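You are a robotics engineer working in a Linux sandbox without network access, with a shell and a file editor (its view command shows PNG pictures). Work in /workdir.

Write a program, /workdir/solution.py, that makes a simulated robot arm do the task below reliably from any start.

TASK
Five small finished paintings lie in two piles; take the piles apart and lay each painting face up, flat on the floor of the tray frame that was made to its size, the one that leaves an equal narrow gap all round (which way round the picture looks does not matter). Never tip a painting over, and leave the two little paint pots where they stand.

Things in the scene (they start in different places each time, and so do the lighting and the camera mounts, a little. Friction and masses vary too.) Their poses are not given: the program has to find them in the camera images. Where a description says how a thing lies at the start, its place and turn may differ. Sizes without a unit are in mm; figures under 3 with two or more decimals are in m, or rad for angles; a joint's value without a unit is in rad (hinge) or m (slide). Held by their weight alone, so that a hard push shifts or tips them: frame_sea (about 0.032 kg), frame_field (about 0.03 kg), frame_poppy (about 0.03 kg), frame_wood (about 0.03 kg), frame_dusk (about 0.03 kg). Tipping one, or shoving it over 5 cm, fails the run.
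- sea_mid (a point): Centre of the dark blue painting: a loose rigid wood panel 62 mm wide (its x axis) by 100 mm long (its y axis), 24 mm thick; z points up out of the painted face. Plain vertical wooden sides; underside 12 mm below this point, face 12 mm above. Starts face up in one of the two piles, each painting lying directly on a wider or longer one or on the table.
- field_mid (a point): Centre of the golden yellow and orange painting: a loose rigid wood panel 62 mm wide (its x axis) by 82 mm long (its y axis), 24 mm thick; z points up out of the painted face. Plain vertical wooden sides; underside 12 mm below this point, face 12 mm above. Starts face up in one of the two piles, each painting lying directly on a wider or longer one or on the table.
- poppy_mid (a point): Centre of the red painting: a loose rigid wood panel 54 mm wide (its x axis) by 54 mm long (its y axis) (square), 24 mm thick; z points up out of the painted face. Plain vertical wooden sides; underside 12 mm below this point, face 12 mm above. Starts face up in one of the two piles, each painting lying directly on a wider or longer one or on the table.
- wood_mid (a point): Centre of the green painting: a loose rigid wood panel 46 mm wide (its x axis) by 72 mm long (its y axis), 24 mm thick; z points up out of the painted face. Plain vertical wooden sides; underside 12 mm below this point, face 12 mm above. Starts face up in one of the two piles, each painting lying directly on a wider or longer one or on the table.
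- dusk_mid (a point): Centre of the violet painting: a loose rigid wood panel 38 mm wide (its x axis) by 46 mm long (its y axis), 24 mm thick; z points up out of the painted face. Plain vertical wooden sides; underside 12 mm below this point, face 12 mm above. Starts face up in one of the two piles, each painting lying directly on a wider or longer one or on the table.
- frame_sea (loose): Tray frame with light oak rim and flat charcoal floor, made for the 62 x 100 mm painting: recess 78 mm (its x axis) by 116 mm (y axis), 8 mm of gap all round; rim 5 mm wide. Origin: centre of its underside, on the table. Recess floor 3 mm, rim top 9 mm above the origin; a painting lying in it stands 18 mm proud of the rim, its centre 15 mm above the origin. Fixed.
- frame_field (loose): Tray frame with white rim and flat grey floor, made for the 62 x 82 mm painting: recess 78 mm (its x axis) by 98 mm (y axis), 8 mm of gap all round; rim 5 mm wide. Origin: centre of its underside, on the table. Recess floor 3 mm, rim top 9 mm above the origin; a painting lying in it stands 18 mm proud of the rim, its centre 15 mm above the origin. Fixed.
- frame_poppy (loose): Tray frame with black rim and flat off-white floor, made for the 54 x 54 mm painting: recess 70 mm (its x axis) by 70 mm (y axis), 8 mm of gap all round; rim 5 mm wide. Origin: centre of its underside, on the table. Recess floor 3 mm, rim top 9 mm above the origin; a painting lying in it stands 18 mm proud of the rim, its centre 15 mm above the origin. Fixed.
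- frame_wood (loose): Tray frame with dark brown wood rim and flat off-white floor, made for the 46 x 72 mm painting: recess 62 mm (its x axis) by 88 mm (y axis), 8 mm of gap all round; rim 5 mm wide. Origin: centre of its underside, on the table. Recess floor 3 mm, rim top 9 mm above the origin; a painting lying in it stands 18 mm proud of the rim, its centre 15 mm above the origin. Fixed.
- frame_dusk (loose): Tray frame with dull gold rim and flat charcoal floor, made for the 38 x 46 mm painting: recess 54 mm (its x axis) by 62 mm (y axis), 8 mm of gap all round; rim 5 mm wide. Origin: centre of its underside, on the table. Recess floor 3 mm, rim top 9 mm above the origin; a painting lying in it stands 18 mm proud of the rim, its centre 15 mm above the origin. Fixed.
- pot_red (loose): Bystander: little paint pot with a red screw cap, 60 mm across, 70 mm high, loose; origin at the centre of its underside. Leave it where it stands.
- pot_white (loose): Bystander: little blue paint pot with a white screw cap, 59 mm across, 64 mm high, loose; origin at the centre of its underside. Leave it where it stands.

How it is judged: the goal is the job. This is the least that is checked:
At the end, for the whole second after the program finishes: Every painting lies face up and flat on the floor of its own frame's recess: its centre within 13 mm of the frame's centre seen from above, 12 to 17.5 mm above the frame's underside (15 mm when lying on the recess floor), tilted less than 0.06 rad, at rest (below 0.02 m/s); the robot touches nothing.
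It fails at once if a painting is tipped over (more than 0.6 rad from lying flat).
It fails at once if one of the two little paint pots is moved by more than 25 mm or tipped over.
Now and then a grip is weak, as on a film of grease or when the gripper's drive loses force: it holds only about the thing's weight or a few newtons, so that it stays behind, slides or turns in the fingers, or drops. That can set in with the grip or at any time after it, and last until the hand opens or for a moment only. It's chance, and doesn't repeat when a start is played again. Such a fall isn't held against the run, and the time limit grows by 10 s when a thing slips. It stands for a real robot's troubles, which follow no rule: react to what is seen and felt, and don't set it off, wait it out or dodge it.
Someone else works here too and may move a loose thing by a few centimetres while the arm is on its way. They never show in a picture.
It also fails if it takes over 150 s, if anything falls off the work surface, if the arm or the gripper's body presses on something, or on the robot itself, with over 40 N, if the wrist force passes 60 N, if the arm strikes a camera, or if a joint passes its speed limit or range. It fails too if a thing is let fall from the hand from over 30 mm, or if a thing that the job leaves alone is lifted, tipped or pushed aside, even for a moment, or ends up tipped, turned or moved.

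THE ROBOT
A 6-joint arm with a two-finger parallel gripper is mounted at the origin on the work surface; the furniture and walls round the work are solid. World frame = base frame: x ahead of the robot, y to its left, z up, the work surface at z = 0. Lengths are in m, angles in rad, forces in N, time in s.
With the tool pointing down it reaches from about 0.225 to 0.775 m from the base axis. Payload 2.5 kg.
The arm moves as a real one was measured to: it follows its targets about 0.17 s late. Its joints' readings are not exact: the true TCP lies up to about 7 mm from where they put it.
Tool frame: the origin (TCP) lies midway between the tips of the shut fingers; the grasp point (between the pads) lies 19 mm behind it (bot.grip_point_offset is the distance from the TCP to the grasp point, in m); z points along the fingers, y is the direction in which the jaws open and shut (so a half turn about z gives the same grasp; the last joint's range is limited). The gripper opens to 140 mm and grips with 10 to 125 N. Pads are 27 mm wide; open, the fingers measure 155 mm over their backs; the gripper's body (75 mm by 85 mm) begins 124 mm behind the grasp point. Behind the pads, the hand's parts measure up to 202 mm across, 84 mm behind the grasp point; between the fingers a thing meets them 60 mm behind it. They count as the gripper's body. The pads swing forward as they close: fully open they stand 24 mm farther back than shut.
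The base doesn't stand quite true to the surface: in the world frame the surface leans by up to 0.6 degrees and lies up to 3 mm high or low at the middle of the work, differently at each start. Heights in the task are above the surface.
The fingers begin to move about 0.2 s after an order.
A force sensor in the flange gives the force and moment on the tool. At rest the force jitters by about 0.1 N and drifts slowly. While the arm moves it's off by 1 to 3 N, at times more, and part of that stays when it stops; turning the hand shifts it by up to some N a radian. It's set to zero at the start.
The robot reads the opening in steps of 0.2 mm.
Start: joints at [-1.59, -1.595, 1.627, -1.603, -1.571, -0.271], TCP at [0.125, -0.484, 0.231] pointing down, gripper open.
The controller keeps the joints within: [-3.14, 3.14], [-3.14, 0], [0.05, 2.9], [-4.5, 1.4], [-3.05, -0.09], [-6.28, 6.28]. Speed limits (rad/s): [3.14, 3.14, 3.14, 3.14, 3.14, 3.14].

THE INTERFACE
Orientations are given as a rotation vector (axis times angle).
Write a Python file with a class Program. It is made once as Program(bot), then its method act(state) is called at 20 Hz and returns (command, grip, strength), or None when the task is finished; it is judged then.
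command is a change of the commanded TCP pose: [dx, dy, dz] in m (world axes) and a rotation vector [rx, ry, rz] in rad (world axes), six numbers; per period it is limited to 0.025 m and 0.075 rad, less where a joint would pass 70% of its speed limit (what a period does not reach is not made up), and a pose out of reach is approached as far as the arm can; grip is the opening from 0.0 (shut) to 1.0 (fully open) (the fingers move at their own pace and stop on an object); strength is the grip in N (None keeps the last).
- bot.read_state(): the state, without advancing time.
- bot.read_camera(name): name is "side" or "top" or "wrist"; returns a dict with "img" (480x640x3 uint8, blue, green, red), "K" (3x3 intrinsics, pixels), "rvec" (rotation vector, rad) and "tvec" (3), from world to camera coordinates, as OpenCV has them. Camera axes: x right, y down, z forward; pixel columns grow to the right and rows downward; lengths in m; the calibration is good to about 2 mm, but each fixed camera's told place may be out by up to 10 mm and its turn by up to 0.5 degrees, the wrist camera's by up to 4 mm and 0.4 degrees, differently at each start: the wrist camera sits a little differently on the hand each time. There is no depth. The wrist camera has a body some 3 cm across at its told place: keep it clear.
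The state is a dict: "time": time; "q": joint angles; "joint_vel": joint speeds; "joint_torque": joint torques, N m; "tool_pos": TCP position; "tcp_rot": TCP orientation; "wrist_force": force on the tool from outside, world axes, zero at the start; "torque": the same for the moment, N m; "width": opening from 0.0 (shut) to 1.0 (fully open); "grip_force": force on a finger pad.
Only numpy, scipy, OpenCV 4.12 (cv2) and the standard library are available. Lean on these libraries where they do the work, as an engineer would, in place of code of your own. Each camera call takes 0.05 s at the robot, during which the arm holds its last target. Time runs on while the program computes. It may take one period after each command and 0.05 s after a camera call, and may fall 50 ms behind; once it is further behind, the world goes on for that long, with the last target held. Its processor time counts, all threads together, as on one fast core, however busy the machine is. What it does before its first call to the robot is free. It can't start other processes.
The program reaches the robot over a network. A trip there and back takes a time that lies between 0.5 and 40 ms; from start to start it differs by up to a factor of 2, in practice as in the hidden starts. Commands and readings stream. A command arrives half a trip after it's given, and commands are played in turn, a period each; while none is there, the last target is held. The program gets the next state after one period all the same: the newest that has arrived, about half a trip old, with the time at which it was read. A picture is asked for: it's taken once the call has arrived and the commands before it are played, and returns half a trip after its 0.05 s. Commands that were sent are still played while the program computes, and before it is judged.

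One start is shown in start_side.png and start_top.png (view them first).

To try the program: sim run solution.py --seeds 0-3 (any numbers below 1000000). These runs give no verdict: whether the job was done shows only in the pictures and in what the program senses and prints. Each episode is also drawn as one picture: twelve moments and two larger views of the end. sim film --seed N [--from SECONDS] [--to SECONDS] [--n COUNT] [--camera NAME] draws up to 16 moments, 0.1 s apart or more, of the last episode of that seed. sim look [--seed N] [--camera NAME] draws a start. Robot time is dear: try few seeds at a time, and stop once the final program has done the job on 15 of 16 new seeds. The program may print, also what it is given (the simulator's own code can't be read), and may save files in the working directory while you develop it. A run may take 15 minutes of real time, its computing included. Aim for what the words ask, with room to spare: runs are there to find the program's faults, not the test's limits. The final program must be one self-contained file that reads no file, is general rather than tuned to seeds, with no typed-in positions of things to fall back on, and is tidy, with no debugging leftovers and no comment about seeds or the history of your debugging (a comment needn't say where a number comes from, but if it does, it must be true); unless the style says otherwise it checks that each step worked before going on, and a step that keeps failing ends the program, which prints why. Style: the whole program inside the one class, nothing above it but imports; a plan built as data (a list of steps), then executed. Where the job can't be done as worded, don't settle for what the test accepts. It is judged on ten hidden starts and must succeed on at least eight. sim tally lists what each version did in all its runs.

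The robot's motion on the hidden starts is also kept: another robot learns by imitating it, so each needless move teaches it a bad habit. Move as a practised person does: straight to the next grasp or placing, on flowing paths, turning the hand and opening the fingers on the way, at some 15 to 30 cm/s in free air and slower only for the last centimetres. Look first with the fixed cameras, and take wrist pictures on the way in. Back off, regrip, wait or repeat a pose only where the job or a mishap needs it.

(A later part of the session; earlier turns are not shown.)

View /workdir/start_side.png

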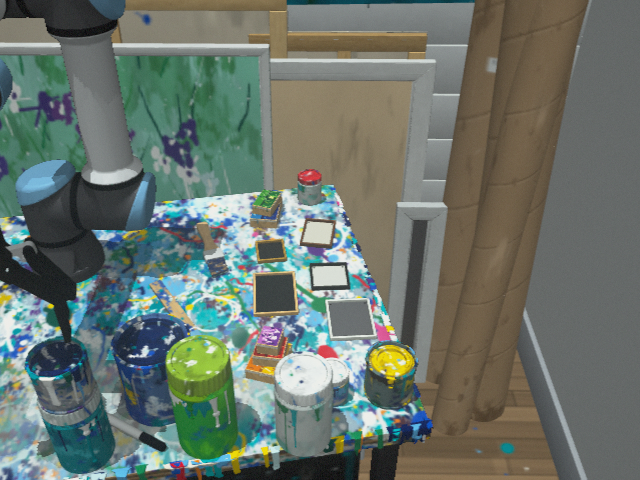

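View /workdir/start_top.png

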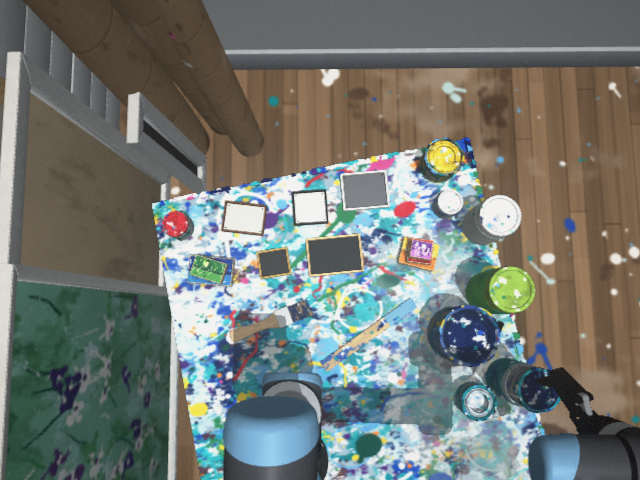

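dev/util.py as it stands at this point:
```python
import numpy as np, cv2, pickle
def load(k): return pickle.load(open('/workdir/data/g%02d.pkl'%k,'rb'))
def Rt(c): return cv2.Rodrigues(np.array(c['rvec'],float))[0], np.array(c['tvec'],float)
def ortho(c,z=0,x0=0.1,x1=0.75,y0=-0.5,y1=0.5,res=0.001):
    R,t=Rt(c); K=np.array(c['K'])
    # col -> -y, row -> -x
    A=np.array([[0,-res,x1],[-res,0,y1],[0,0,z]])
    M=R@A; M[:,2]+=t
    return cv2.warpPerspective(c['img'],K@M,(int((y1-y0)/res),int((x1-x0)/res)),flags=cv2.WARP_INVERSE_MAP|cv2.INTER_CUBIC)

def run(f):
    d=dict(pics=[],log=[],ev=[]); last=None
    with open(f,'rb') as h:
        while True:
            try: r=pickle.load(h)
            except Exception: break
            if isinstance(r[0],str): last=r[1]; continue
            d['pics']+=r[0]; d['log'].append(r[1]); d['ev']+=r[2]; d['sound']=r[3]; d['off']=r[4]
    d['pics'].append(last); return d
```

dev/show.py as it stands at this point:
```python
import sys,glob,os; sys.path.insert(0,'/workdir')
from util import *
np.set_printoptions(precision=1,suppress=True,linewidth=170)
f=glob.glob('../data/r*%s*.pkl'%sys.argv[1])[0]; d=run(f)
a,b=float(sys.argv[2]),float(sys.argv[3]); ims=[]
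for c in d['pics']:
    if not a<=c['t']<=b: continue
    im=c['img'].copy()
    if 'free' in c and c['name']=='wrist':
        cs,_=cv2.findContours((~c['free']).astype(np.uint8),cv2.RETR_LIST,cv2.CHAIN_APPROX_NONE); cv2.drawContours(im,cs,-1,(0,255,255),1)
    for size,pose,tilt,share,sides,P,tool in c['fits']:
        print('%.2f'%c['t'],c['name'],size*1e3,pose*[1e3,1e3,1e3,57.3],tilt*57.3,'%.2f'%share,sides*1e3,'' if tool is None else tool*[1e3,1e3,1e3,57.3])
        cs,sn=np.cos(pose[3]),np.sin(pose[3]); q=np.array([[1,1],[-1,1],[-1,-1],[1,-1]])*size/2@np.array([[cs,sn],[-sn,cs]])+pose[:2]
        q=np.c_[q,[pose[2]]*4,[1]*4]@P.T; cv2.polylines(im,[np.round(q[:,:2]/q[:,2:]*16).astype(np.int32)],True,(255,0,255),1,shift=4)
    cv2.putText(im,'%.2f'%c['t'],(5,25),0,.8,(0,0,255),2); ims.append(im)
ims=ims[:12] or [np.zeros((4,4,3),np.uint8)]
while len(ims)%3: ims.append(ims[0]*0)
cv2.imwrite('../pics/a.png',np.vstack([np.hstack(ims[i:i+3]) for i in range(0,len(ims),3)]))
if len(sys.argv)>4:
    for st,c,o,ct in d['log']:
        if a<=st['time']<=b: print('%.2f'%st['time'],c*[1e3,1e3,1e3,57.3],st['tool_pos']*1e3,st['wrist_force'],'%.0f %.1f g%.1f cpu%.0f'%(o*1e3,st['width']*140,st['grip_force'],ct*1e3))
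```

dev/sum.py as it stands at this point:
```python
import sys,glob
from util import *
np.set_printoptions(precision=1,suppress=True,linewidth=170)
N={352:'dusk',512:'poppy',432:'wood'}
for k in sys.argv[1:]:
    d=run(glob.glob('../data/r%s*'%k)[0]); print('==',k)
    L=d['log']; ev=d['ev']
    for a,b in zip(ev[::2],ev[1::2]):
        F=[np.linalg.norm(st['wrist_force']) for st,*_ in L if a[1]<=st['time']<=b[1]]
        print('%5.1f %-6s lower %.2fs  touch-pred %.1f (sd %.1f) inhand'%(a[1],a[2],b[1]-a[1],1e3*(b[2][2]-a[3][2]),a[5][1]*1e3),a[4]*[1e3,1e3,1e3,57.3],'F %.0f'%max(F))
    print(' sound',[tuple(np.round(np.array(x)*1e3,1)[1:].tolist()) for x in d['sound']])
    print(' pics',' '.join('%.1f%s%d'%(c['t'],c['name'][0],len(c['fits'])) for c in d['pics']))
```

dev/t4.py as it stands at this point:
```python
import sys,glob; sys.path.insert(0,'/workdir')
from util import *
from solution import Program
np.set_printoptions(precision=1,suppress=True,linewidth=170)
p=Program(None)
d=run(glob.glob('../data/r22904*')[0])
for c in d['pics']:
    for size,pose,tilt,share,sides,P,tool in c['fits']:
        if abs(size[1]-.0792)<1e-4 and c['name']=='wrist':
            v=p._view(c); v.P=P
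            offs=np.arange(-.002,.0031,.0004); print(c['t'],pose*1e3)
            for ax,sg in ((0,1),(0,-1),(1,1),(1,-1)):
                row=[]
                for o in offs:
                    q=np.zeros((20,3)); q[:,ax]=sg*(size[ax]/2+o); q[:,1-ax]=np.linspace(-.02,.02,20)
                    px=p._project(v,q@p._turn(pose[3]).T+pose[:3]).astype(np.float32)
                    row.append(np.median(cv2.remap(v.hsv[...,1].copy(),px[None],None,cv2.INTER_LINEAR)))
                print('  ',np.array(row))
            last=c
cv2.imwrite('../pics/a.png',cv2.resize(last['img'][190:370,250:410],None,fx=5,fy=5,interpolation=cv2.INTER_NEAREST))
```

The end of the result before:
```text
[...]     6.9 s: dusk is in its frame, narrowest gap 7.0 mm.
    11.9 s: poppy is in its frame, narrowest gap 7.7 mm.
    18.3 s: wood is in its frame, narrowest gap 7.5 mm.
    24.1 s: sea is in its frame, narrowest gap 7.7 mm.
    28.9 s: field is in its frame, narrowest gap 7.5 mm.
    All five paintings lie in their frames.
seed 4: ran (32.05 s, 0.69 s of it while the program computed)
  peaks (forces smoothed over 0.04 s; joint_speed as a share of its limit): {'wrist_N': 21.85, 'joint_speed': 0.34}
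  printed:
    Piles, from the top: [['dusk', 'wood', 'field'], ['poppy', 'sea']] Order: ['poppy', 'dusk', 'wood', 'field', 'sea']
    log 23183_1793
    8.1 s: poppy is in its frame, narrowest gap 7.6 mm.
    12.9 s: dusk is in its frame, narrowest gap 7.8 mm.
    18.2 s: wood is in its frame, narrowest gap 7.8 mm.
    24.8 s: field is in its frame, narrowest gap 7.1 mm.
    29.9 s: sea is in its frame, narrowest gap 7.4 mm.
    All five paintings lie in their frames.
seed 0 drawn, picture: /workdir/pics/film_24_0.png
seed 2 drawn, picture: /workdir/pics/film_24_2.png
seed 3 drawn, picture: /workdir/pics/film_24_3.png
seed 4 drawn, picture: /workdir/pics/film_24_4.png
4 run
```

```bash
cd /workdir/dev; python3 sum.py 23167 23182_1786 23182_1789 23183; cat > plot.py <<'E'
import sys,glob
from util import *
rows=[]
for k in sys.argv[1:]:
    d=run(glob.glob('../data/r%s*'%k)[0]); L=d['log']
    t=np.array([l[0]['time'] for l in L]); p=np.array([l[0]['tool_pos'] for l in L]); w=np.array([l[0]['width'] for l in L])
    ok=np.r_[True,np.diff(t)>1e-3]; t,p,w=t[ok],p[ok],w[ok]
    v=np.linalg.norm(np.diff(p,axis=0),axis=1)/np.diff(t)
    im=np.full((330,1900,3),255,np.uint8); X=lambda t:t*55
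    for s in range(35): cv2.line(im,(X(s),0),(X(s),330),(230,230,230)); cv2.putText(im,str(s),(X(s),325),0,.4,(0,0,0))
    for y in (0,.1,.2,.3): cv2.line(im,(0,int(310-y*800)),(1900,int(310-y*800)),(200,200,200))
    for c in d['pics']: cv2.line(im,(int(X(c['t'])),0),(int(X(c['t'])),20),(0,0,0) if c['name']=='wrist' else (0,150,255),2)
    for tt,y,col in (((t[1:]+t[:-1])/2,v,(0,0,255)),(t,p[:,2],(255,0,0)),(t,w*.14,(0,160,0))):
        cv2.polylines(im,[np.c_[X(tt),310-y*800].astype(np.int32)],False,col,1,cv2.LINE_AA)
    im2=np.full((260,1900,3),255,np.uint8)
    cv2.polylines(im2,[np.c_[500-p[:,1]*1000*1.3-100,250-p[:,2]*1000].astype(np.int32)],False,(0,0,0),1,cv2.LINE_AA)
    cv2.polylines(im2,[np.c_[1400-p[:,1]*900,250-(p[:,0]-.37)*900].astype(np.int32)],False,(0,0,0),1,cv2.LINE_AA)
    rows+=[im,im2]
cv2.imwrite('../pics/a.png',np.vstack(rows))
E
python3 plot.py 23167 23182_1789
```

View /workdir/pics/a.png

View /workdir/pics/film_24_3.png

```text
== 23167
  6.2 wood   lower 1.03s  touch-pred 3.5 (sd 2.2) inhand [-0.2  0.3 12.2  0. ] F 14
 11.5 dusk   lower 1.08s  touch-pred 0.7 (sd 1.1) inhand [-0.2 -0.2 12.8 -0. ] F 23
 17.0 poppy  lower 1.03s  touch-pred 1.0 (sd 0.9) inhand [-0.2 -0.  13.9  0. ] F 26
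 22.9 sea    lower 1.07s  touch-pred 0.6 (sd 1.1) inhand [-0.2 -0.1 15.1  0.1] F 16
 28.9 field  lower 1.38s  touch-pred -2.9 (sd 1.1) inhand [-0.1  0.2 14.   0. ] F 2
 sound [(-263.4, -0.8, 2.5), (-264.3, 3.2, 2.5), (-52.8, 4.3, 1.0), (191.7, 4.7, 2.5), (3.6, 4.3, 1.0), (192.8, 5.7, 2.5), (-122.6, 4.2, 1.0), (-265.6, 3.4, 2.5), (-265.1, 2.2, 2.5), (104.4, 5.4, 1.0), (191.8, 6.4, 2.5)]
 pics 0.0w0 0.0t5 2.7w2 3.6w1 5.3t1 6.2w2 7.2w2 8.2t1 9.1w1 10.8w2 11.5w2 12.5w2 13.2t1 14.2w1 16.3w2 17.0w2 18.0w2 18.9w1 19.5w1 21.8t1 22.7w3 22.9w2 23.9w2 24.6t2 25.4w1 28.1w2 28.9w2 30.2w2
== 23182_1786
  5.8 poppy  lower 1.27s  touch-pred -0.1 (sd 1.9) inhand [-0. -0. 15. -0.] F 22
 11.6 dusk   lower 1.03s  touch-pred 3.1 (sd 1.9) inhand [ 0.  -0.1 11.9 -0.6] F 23
 17.2 wood   lower 0.98s  touch-pred 1.7 (sd 1.0) inhand [ 0.  -0.1  9.9 -0.1] F 12
 22.7 field  lower 0.98s  touch-pred 1.4 (sd 0.6) inhand [-0.1  0.3 13.7 -0. ] F 26
 28.0 sea    lower 1.02s  touch-pred 1.2 (sd 1.0) inhand [-0.1  0.1 15.1 -0.1] F 17
 sound [(-259.1, -3.6, 2.5), (-258.9, -2.0, 2.5), (-106.8, -2.2, 1.0), (197.5, 2.5, 2.5), (117.7, 2.9, 1.0), (198.8, 1.5, 2.5), (-36.3, 2.2, 1.0), (197.9, 3.8, 2.5), (29.1, 2.0, 1.0), (-260.3, -2.7, 2.5), (-258.2, -1.6, 2.5), (-212.4, 0.4, 1.0)]
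 pics 0.0w0 0.0t5 2.7w2 3.6w1 4.9t1 5.8w2 7.1w2 8.3t1 9.2w1 11.0w2 11.6w2 12.7w2 13.3t1 14.3w1 16.5w2 17.2w2 18.2w2 19.3t1 20.3w1 22.1w3 22.7w2 23.7w2 25.1w1 25.8w1 27.1t1 28.0w2 29.0w2
== 23182_1789
  5.8 dusk   lower 1.12s  touch-pred 2.1 (sd 2.5) inhand [-0.2  0.  12.7  0.2] F 12
 10.9 poppy  lower 0.97s  touch-pred 1.4 (sd 1.2) inhand [-0.1 -0.1 11.3 -0.1] F 10
 17.3 wood   lower 1.02s  touch-pred 0.1 (sd 0.9) inhand [-0.3 -0.2 13.4 -0.3] F 8
 22.9 sea    lower 1.17s  touch-pred -1.2 (sd 1.1) inhand [-0.1 -0.  14.8 -0.1] F 26
 28.0 field  lower 0.92s  touch-pred 1.8 (sd 1.0) inhand [-0.1  0.2 13.9 -0.1] F 18
 sound [(-297.9, -3.8, 2.5), (-197.3, -0.6, 1.0), (-297.8, -2.5, 2.5), (-297.6, -1.7, 2.5), (-94.2, 0.6, 1.0), (213.6, -2.3, 2.5), (-150.9, -1.1, 1.0), (-297.8, -1.0, 2.5), (-297.4, -2.2, 2.5), (58.6, -1.9, 1.0), (214.2, 0.1, 2.5), (100.1, 1.7, 1.0)]
 pics 0.0w0 0.0t5 2.5w3 3.3w1 4.8t1 5.8w2 6.9w2 7.9w1 8.4w1 10.1t1 10.9w2 11.9w2 13.2t1 14.1w1 16.7w2 17.3w2 18.3w2 19.2w1 19.7w1 21.8t2 22.8w3 22.9w2 24.1w2 24.7t2 25.6w1 27.4w3 28.0w2 28.9w2
== 23183
  6.8 poppy  lower 1.34s  touch-pred 2.3 (sd 3.3) inhand [-0.2 -0.4 13.1 -0. ] F 19
 11.7 dusk   lower 1.18s  touch-pred -0.7 (sd 1.0) inhand [-0.1  0.1 12.2 -0.4] F 25
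 17.1 wood   lower 1.13s  touch-pred -0.1 (sd 1.0) inhand [-0.2 -0.1 13.   0. ] F 16
 23.8 field  lower 0.98s  touch-pred 2.1 (sd 1.1) inhand [-0.1  0.2 14.3 -0. ] F 15
 28.8 sea    lower 1.09s  touch-pred 0.2 (sd 0.7) inhand [-0.1 -0.3 15.5 -0.1] F 23
 sound [(-283.8, 5.8, 2.5), (-283.4, 4.3, 2.5), (108.7, 4.9, 1.0), (202.2, 3.6, 2.5), (69.2, 3.8, 1.0), (205.1, 3.8, 2.5), (-58.1, 4.6, 1.0), (201.8, 6.1, 2.5), (-202.5, 6.9, 1.0), (-286.6, 4.9, 2.5), (-286.1, 4.6, 2.5), (-83.6, 4.7, 1.0)]
 pics 0.0w0 0.0t5 2.2w2 3.1w1 5.4t1 6.4w2 6.8w2 8.1w2 8.8t2 9.5w1 11.1w3 11.7w2 12.9w2 13.5t2 14.3w1 16.5w2 17.1w2 18.2w2 19.3t1 20.3w1 23.0w3 23.8w2 24.8w2 25.7w1 26.3w1 27.9t1 28.8w2 29.9w2
```

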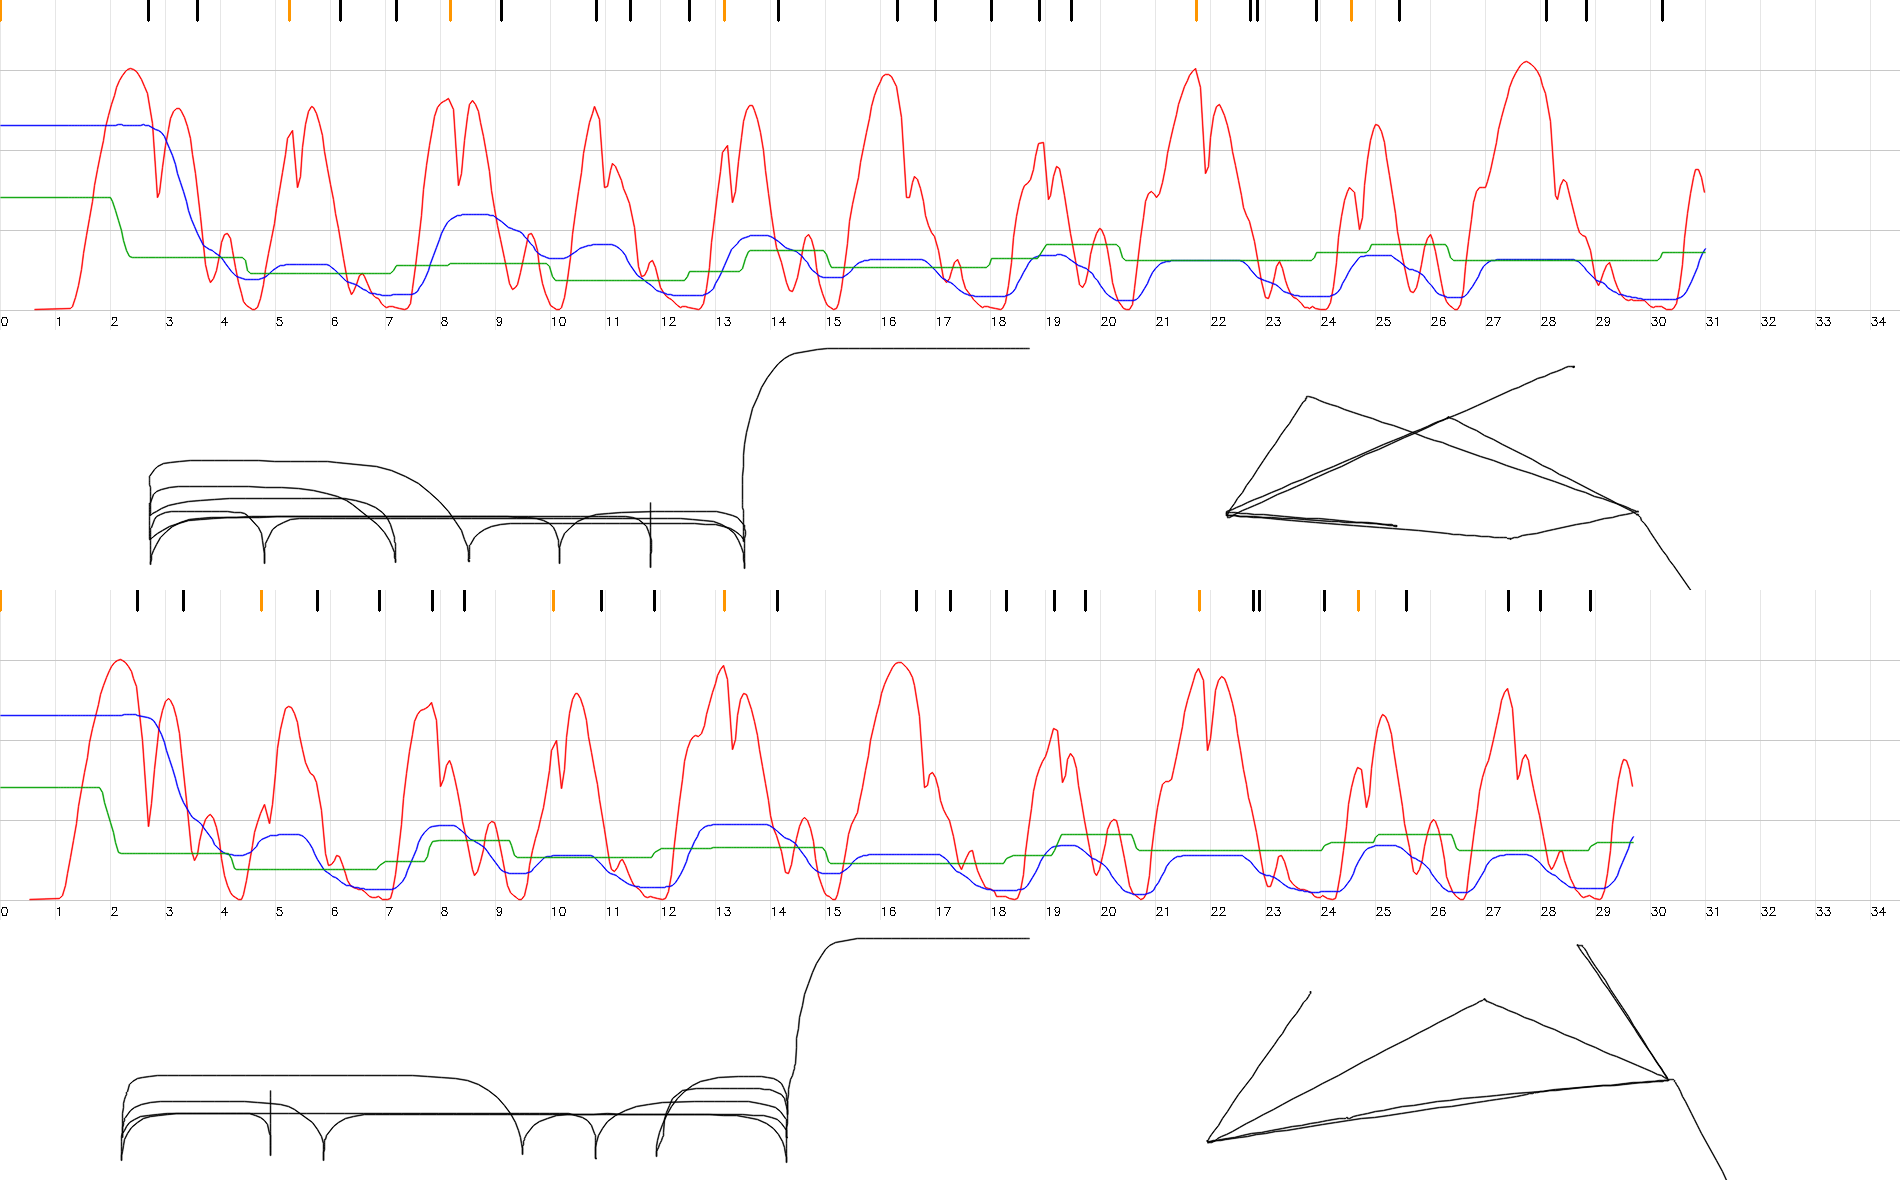

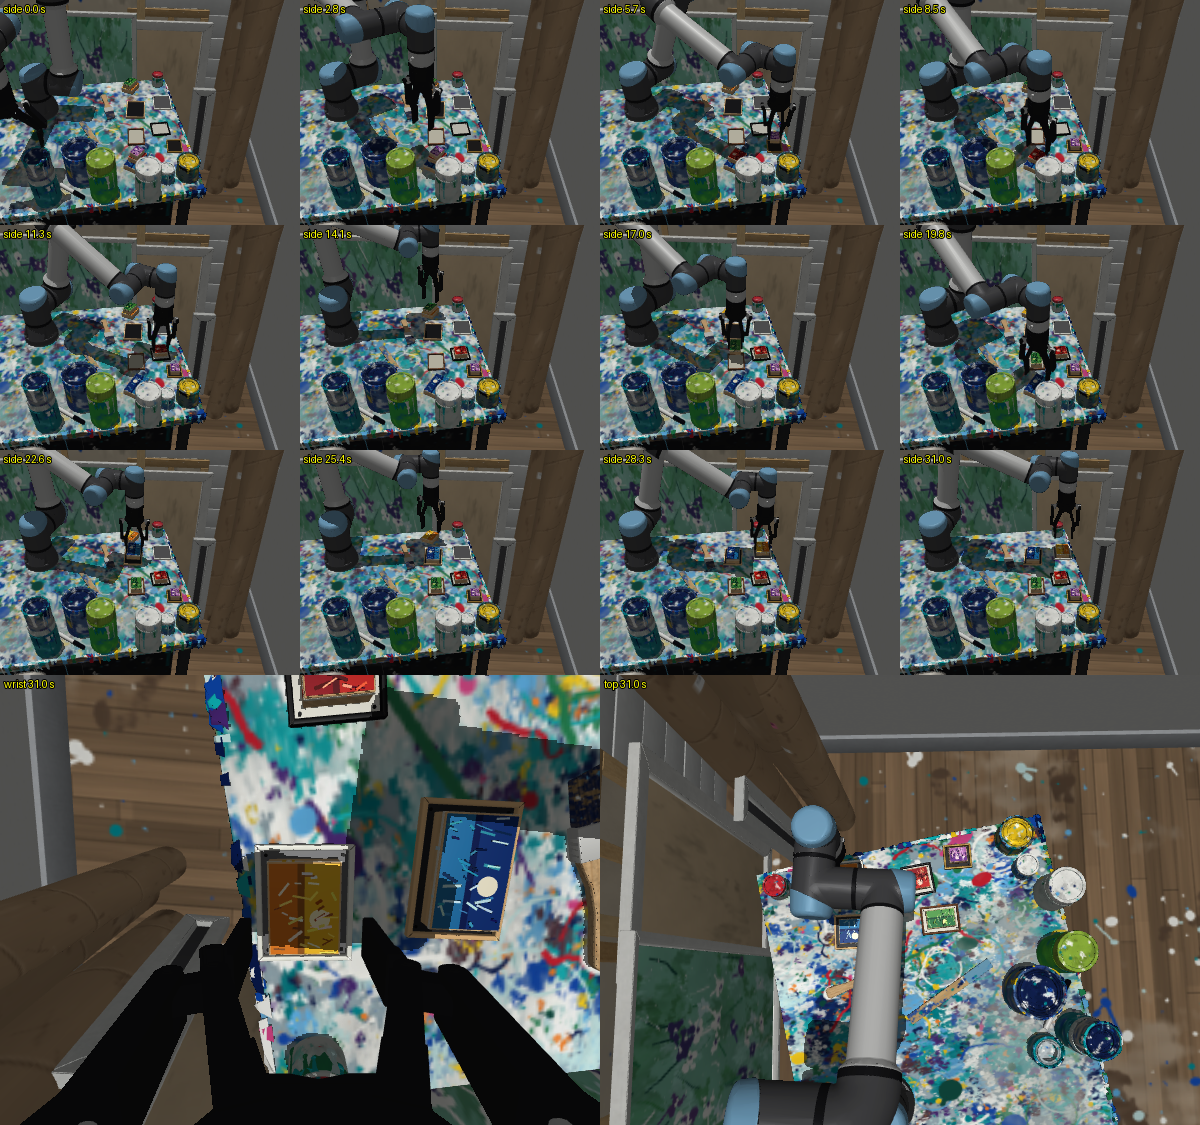

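```bash
cd /workdir/dev; python3 show.py 23167 28 30.3 1 | cut -c1-130;  python3 show.py 23182_1789 21.7 23; python3 show.py 23182_1789 27 28.5; python3 show.py 23183 6 7; python3 show.py 23183 22.9 24;  python3 show.py 23167 22.6 23
```

View /workdir/pics/a.png

```text
28.12 wrist [59.2 79.2] [ 572.4 -104.4   77.5    5.1] [ 0.7 -0.2] 0.99 [75.  75.  52.5 55. ] [ 572.5 -104.6   63.3    5. ]
28.12 wrist [78. 98.] [ 607.5 -193.7   10.2    3.5] [-0. -0.] 0.77 [30.  90.  62.5 72.5] [ 572.5 -104.6   63.3    5. ]
28.85 wrist [59.2 79.2] [ 607.5 -191.7   60.7    3.5] [ 0.8 -0.4] 1.00 [75. 75. 55. 55.] [ 607.7 -191.9   46.6    3.5]
28.85 wrist [78. 98.] [ 606.5 -192.6    9.3    3.9] [ 0. -0.] 1.00 [10.  12.5  0.  72.5] [ 607.7 -191.9   46.6    3.5]
30.23 wrist [59.2 79.2] [ 606.3 -192.5   31.9    3.9] [ 0.4 -0.8] 1.00 [75. 75. 55. 55.] [ 606.7 -192.9   13.3    3.9]
30.23 wrist [78. 98.] [ 606.5 -192.6    9.3    3.9] [ 0. -0.] 0.98 [32.5 32.5  2.5 72.5] [ 606.7 -192.9   13.3    3.9]
28.02 [ 583.1 -129.7   63.2    4.6] [558.7 -73.4  63.4] [ 1.5  0.1 -0.4] 0 61.4 g10.4 cpu0
28.07 [ 587.6 -139.8   63.2    4.5] [564.4 -86.2  63.3] [ 0.8 -0.2  0.3] 0 61.4 g10.4 cpu0
28.12 [ 591.8 -149.2   63.2    4.3] [569.9 -98.6  63.4] [ 1.2  0.6 -0.7] 0 61.4 g10.4 cpu42
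28.25 [ 595.5 -157.8   63.3    4.2] [ 581.6 -125.5   63.3] [ 1.4 -2.2 -1.2] 0 61.4 g10.4 cpu0
28.30 [ 598.7 -165.6   63.3    4.1] [ 584.4 -132.2   63.1] [ 0.5  0.6 -0.7] 0 61.4 g10.4 cpu0
28.35 [ 601.5 -172.5   63.4    3.9] [ 587.2 -138.5   63.1] [ 0.4  0.7 -1.1] 0 61.4 g10.4 cpu0
28.40 [ 603.8 -178.5   63.4    3.8] [ 590.3 -145.6   63.2] [ 0.4  0.2 -0.2] 0 61.4 g10.4 cpu0
28.45 [ 605.6 -183.5   62.6    3.7] [ 593.6 -153.    63.3] [ 0.2 -0.  -0.9] 0 61.4 g10.4 cpu0
28.50 [ 606.9 -187.6   60.1    3.7] [ 596.6 -160.4   63.3] [ 0.3 -0.8 -0.8] 0 61.4 g10.4 cpu0
28.55 [ 607.8 -190.6   56.2    3.6] [ 599.4 -167.3   63.3] [ 0.9 -0.5 -1.2] 0 61.4 g10.4 cpu0
28.60 [ 608.2 -192.5   51.5    3.5] [ 601.9 -173.6   63. ] [ 1.5 -0.3 -0.9] 0 61.4 g10.4 cpu0
28.65 [ 608.2 -193.3   46.4    3.5] [ 604.  -179.1   62. ] [ 1.8 -0.6  0.2] 0 61.4 g10.4 cpu0
28.70 [ 608.  -193.5   41.6    3.5] [ 605.6 -183.6   60. ] [ 1.3 -0.6  0.4] 0 61.4 g10.4 cpu0
28.75 [ 607.8 -193.7   37.7    3.5] [ 606.7 -187.2   56.9] [ 0.5 -0.9  0.1] 0 61.4 g10.4 cpu0
28.80 [ 607.7 -193.8   35.1    3.5] [ 607.4 -189.7   53.1] [ 1.3 -0.8 -0.1] 0 61.4 g10.4 cpu0
28.85 [ 607.6 -193.7   33.3    3.5] [ 607.6 -191.4   48.8] [ 1.1 -0.8 -0.7] 0 61.4 g10.4 cpu69
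28.98 [ 607.3 -193.5   30.9    3.6] [ 607.6 -193.2   39. ] [ 1.3 -0.3 -1.3] 0 61.4 g10.4 cpu0
29.03 [ 607.  -193.2   27.7    3.7] [ 607.6 -193.4   37.2] [ 0.9 -0.2 -0.6] 0 61.4 g10.4 cpu0
29.08 [ 606.8 -192.9   23.8    3.9] [ 607.6 -193.6   35.6] [ 1.  -0.3 -0.2] 0 61.4 g10.4 cpu0
29.13 [ 606.7 -192.8   20.7    3.9] [ 607.6 -193.6   33.8] [ 1.2 -0.4  0.1] 0 61.4 g10.4 cpu0
29.18 [ 606.7 -192.8   19.2    3.9] [ 607.4 -193.5   31.5] [ 0.8 -0.4 -0.3] 0 61.4 g10.4 cpu0
29.23 [ 606.7 -192.8   18.6    3.9] [ 607.2 -193.3   28.7] [ 1.1 -0.7 -0.8] 0 61.4 g10.4 cpu0
29.28 [ 606.7 -192.8   18.     3.9] [ 607.  -193.1   25.8] [ 0.6 -0.6 -1.1] 0 61.4 g10.4 cpu0
29.33 [ 606.7 -192.8   17.4    3.9] [ 606.8 -192.9   23.2] [ 1.  -0.2 -0.3] 0 61.4 g10.4 cpu0
29.38 [ 606.7 -192.8   16.8    3.9] [ 606.7 -192.9   21.3] [ 1.  -0.5 -1. ] 0 61.4 g10.4 cpu1
29.43 [ 606.7 -192.8   16.2    3.9] [ 606.6 -192.8   19.9] [ 0.9 -0.3 -0.4] 0 61.4 g10.4 cpu0
29.48 [ 606.7 -192.8   15.6    3.9] [ 606.6 -192.8   18.8] [ 1.2 -0.1 -0.6] 0 61.4 g10.4 cpu0
29.53 [ 606.7 -192.8   15.     3.9] [ 606.6 -192.8   18. ] [0.2 0.4 0.4] 0 61.4 g10.5 cpu1
29.58 [ 606.7 -192.8   14.4    3.9] [ 606.7 -192.9   17.4] [0.1 0.1 1.2] 0 61.4 g10.7 cpu0
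29.63 [ 606.7 -192.8   13.8    3.9] [ 606.7 -192.9   16.8] [ 0.3 -0.3  0.8] 0 61.4 g10.8 cpu0
29.68 [ 606.7 -192.8   13.2    3.9] [ 606.7 -192.9   16.2] [ 0.6 -0.1  0.9] 0 61.6 g11.0 cpu0
29.73 [ 606.7 -192.8   12.6    3.9] [ 606.7 -192.9   15.5] [ 0.6 -0.1  1.4] 0 61.6 g11.1 cpu0
29.78 [ 606.7 -192.8   12.     3.9] [ 606.7 -192.9   14.9] [0.3 0.2 1.3] 0 61.6 g11.3 cpu0
29.83 [ 606.7 -192.8   12.     3.9] [ 606.7 -192.9   14.3] [0.4 0.  1.1] 0 61.6 g11.5 cpu0
29.88 [ 606.7 -192.8   12.     3.9] [ 606.7 -192.9   13.7] [ 0.5 -0.1  1.3] 0 61.6 g11.6 cpu0
29.93 [ 606.7 -192.8   13.4    3.9] [ 606.7 -192.9   13.1] [0.6 0.  1.3] 72 61.6 g11.8 cpu0
29.98 [ 606.7 -192.8   13.4    3.9] [ 606.7 -192.9   12.7] [1.1 0.1 1.5] 72 61.6 g11.9 cpu0
30.03 [ 606.7 -192.8   13.4    3.9] [ 606.7 -192.9   12.5] [ 0.8 -0.3  1.2] 72 61.6 g12.0 cpu0
30.08 [ 606.7 -192.8   13.4    3.9] [ 606.7 -192.8   12.7] [ 1.2 -0.2 -0.5] 72 61.6 g11.8 cpu0
30.13 [ 606.7 -192.8   13.4    3.9] [ 606.6 -192.8   12.9] [ 0.8 -0.2 -0.6] 72 61.6 g11.8 cpu0
30.18 [ 606.7 -192.8   13.4    3.9] [ 606.7 -192.8   13.1] [ 1.  -0.2  0.6] 72 65.5 g0.0 cpu0
30.23 [ 606.7 -192.8   13.4    3.9] [ 606.7 -192.9   13.3] [ 0.8 -0.2  0.1] 72 71.8 g0.0 cpu114
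21.82 top [ 78. 116.] [424.8  35.5   6.    1.9] [0. 0.] 0.59 [102.5 102.5   0.   15. ] 
21.82 top [ 78. 116.] [424.3  50.8   6.    2.1] [-0.  0.] 1.00 [112.5 112.5  72.5  72.5] 
22.78 wrist [59.2 97.2] [429.   52.2  57.    1.6] [ 1.2 -0.3] 1.00 [92.5 92.5 55.  55. ] [429.1  52.3  42.2   1.8]
22.78 wrist [ 78. 116.] [428.2  58.8   5.3   2.5] [-0.  0.] 1.00 [ 2.5  2.5  0.  72.5] [429.1  52.3  42.2   1.8]
22.78 wrist [ 78. 116.] [428.2  58.8   5.3   2.5] [-0.  0.] 1.00 [ 2.5  2.5  0.  72.5] [429.1  52.3  42.2   1.8]
22.91 wrist [59.2 97.2] [427.3  56.5  48.6   1.9] [ 1.1 -0.3] 1.00 [92.5 92.5 55.  55. ] [427.4  56.5  33.8   2. ]
22.91 wrist [ 78. 116.] [428.   58.6   5.3   2.2] [-0.  0.] 0.96 [42.5  5.   0.  72.5] [427.4  56.5  33.8   2. ]
27.43 wrist [59.2 79.2] [490.6 153.3  70.5  -8.1] [ 1.2 -0.8] 0.98 [75. 75. 50. 55.] [490.7 153.1  56.5  -8. ]
27.43 wrist [78. 98.] [568.1  99.6   6.4   4.7] [ 0.  -0.1] 0.60 [ 5.  65.  30.  72.5] [490.7 153.1  56.5  -8. ]
27.43 wrist [78. 98.] [568.1  99.6   6.4   4.7] [ 0.  -0.1] 0.60 [ 5.  65.  30.  72.5] [490.7 153.1  56.5  -8. ]
28.01 wrist [59.2 79.2] [563.1 101.9  57.5   4.2] [ 1.1 -0.9] 0.97 [75.  75.  50.  52.5] [563.3 101.7  43.6   4.2]
28.01 wrist [78. 98.] [567.2 100.1   5.9   4.9] [-0. -0.] 0.92 [40.   2.5  0.  72.5] [563.3 101.7  43.6   4.2]
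6.40 wrist [51.2 51.2] [569.   98.7  57.8   1.3] [-0.1 -1.6] 1.00 [47.5 47.5 47.5 47.5] [569.2  99.1  44.7   1.4]
6.40 wrist [70. 70.] [569.4 108.7   8.6   2.2] [-0.  0.] 1.00 [17.5  2.5  0.  65. ] [569.2  99.1  44.7   1.4]
6.78 wrist [51.2 51.2] [569.5 104.6  47.2   1.8] [ 0.1 -1.5] 1.00 [47.5 47.5 47.5 47.5] [569.7 105.   34.1   1.9]
6.78 wrist [70. 70.] [569.3 108.7   8.6   2.4] [-0. -0.] 1.00 [20.   7.5  0.  65. ] [569.7 105.   34.1   1.9]
23.03 wrist [59.2 79.2] [ 561.1 -112.7  115.5   -8. ] [ 0.3 -0.4] 0.99 [75.  75.  55.  52.5] [ 561.2 -112.8  101.1   -8. ]
23.03 wrist [78. 98.] [ 593.7 -203.2   11.2   -6.1] [-0. -0.] 0.50 [ 0.  92.5  0.  72.5] [ 561.2 -112.8  101.1   -8. ]
23.03 wrist [78. 98.] [ 593.7 -203.2   11.2   -6.1] [-0. -0.] 0.50 [ 0.  92.5  0.  72.5] [ 561.2 -112.8  101.1   -8. ]
23.77 wrist [59.2 79.2] [ 590.2 -198.1   67.8   -6.8] [ 0.5 -0.5] 1.00 [75. 75. 55. 55.] [ 590.3 -198.3   53.5   -6.8]
23.77 wrist [78. 98.] [ 593.9 -202.5   10.8   -6.1] [-0.  0.] 0.90 [45.   0.   0.  72.5] [ 590.3 -198.3   53.5   -6.8]
22.74 wrist [59.2 97.2] [572.5  99.   63.3  -3.2] [ 0.7 -0. ] 1.00 [92.5 92.5 55.  55. ] [572.7  99.1  48.1  -3.3]
22.74 wrist [ 78. 116.] [571.4 104.4  10.8  -2.2] [ 0. -0.] 1.00 [ 5.   2.5  0.  72.5] [572.7  99.1  48.1  -3.3]
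22.74 wrist [ 78. 116.] [571.4 104.4  10.8  -2.2] [ 0. -0.] 1.00 [ 5.   2.5  0.  72.5] [572.7  99.1  48.1  -3.3]
22.87 wrist [59.2 97.2] [573.4 102.4  54.5  -3. ] [ 0.8 -0.1] 1.00 [92.5 92.5 55.  55. ] [573.6 102.5  39.4  -3.1]
22.87 wrist [ 78. 116.] [571.2 104.4  10.9  -2.1] [0. 0.] 0.95 [ 7.5 15.   0.  72.5] [573.6 102.5  39.4  -3.1]
```

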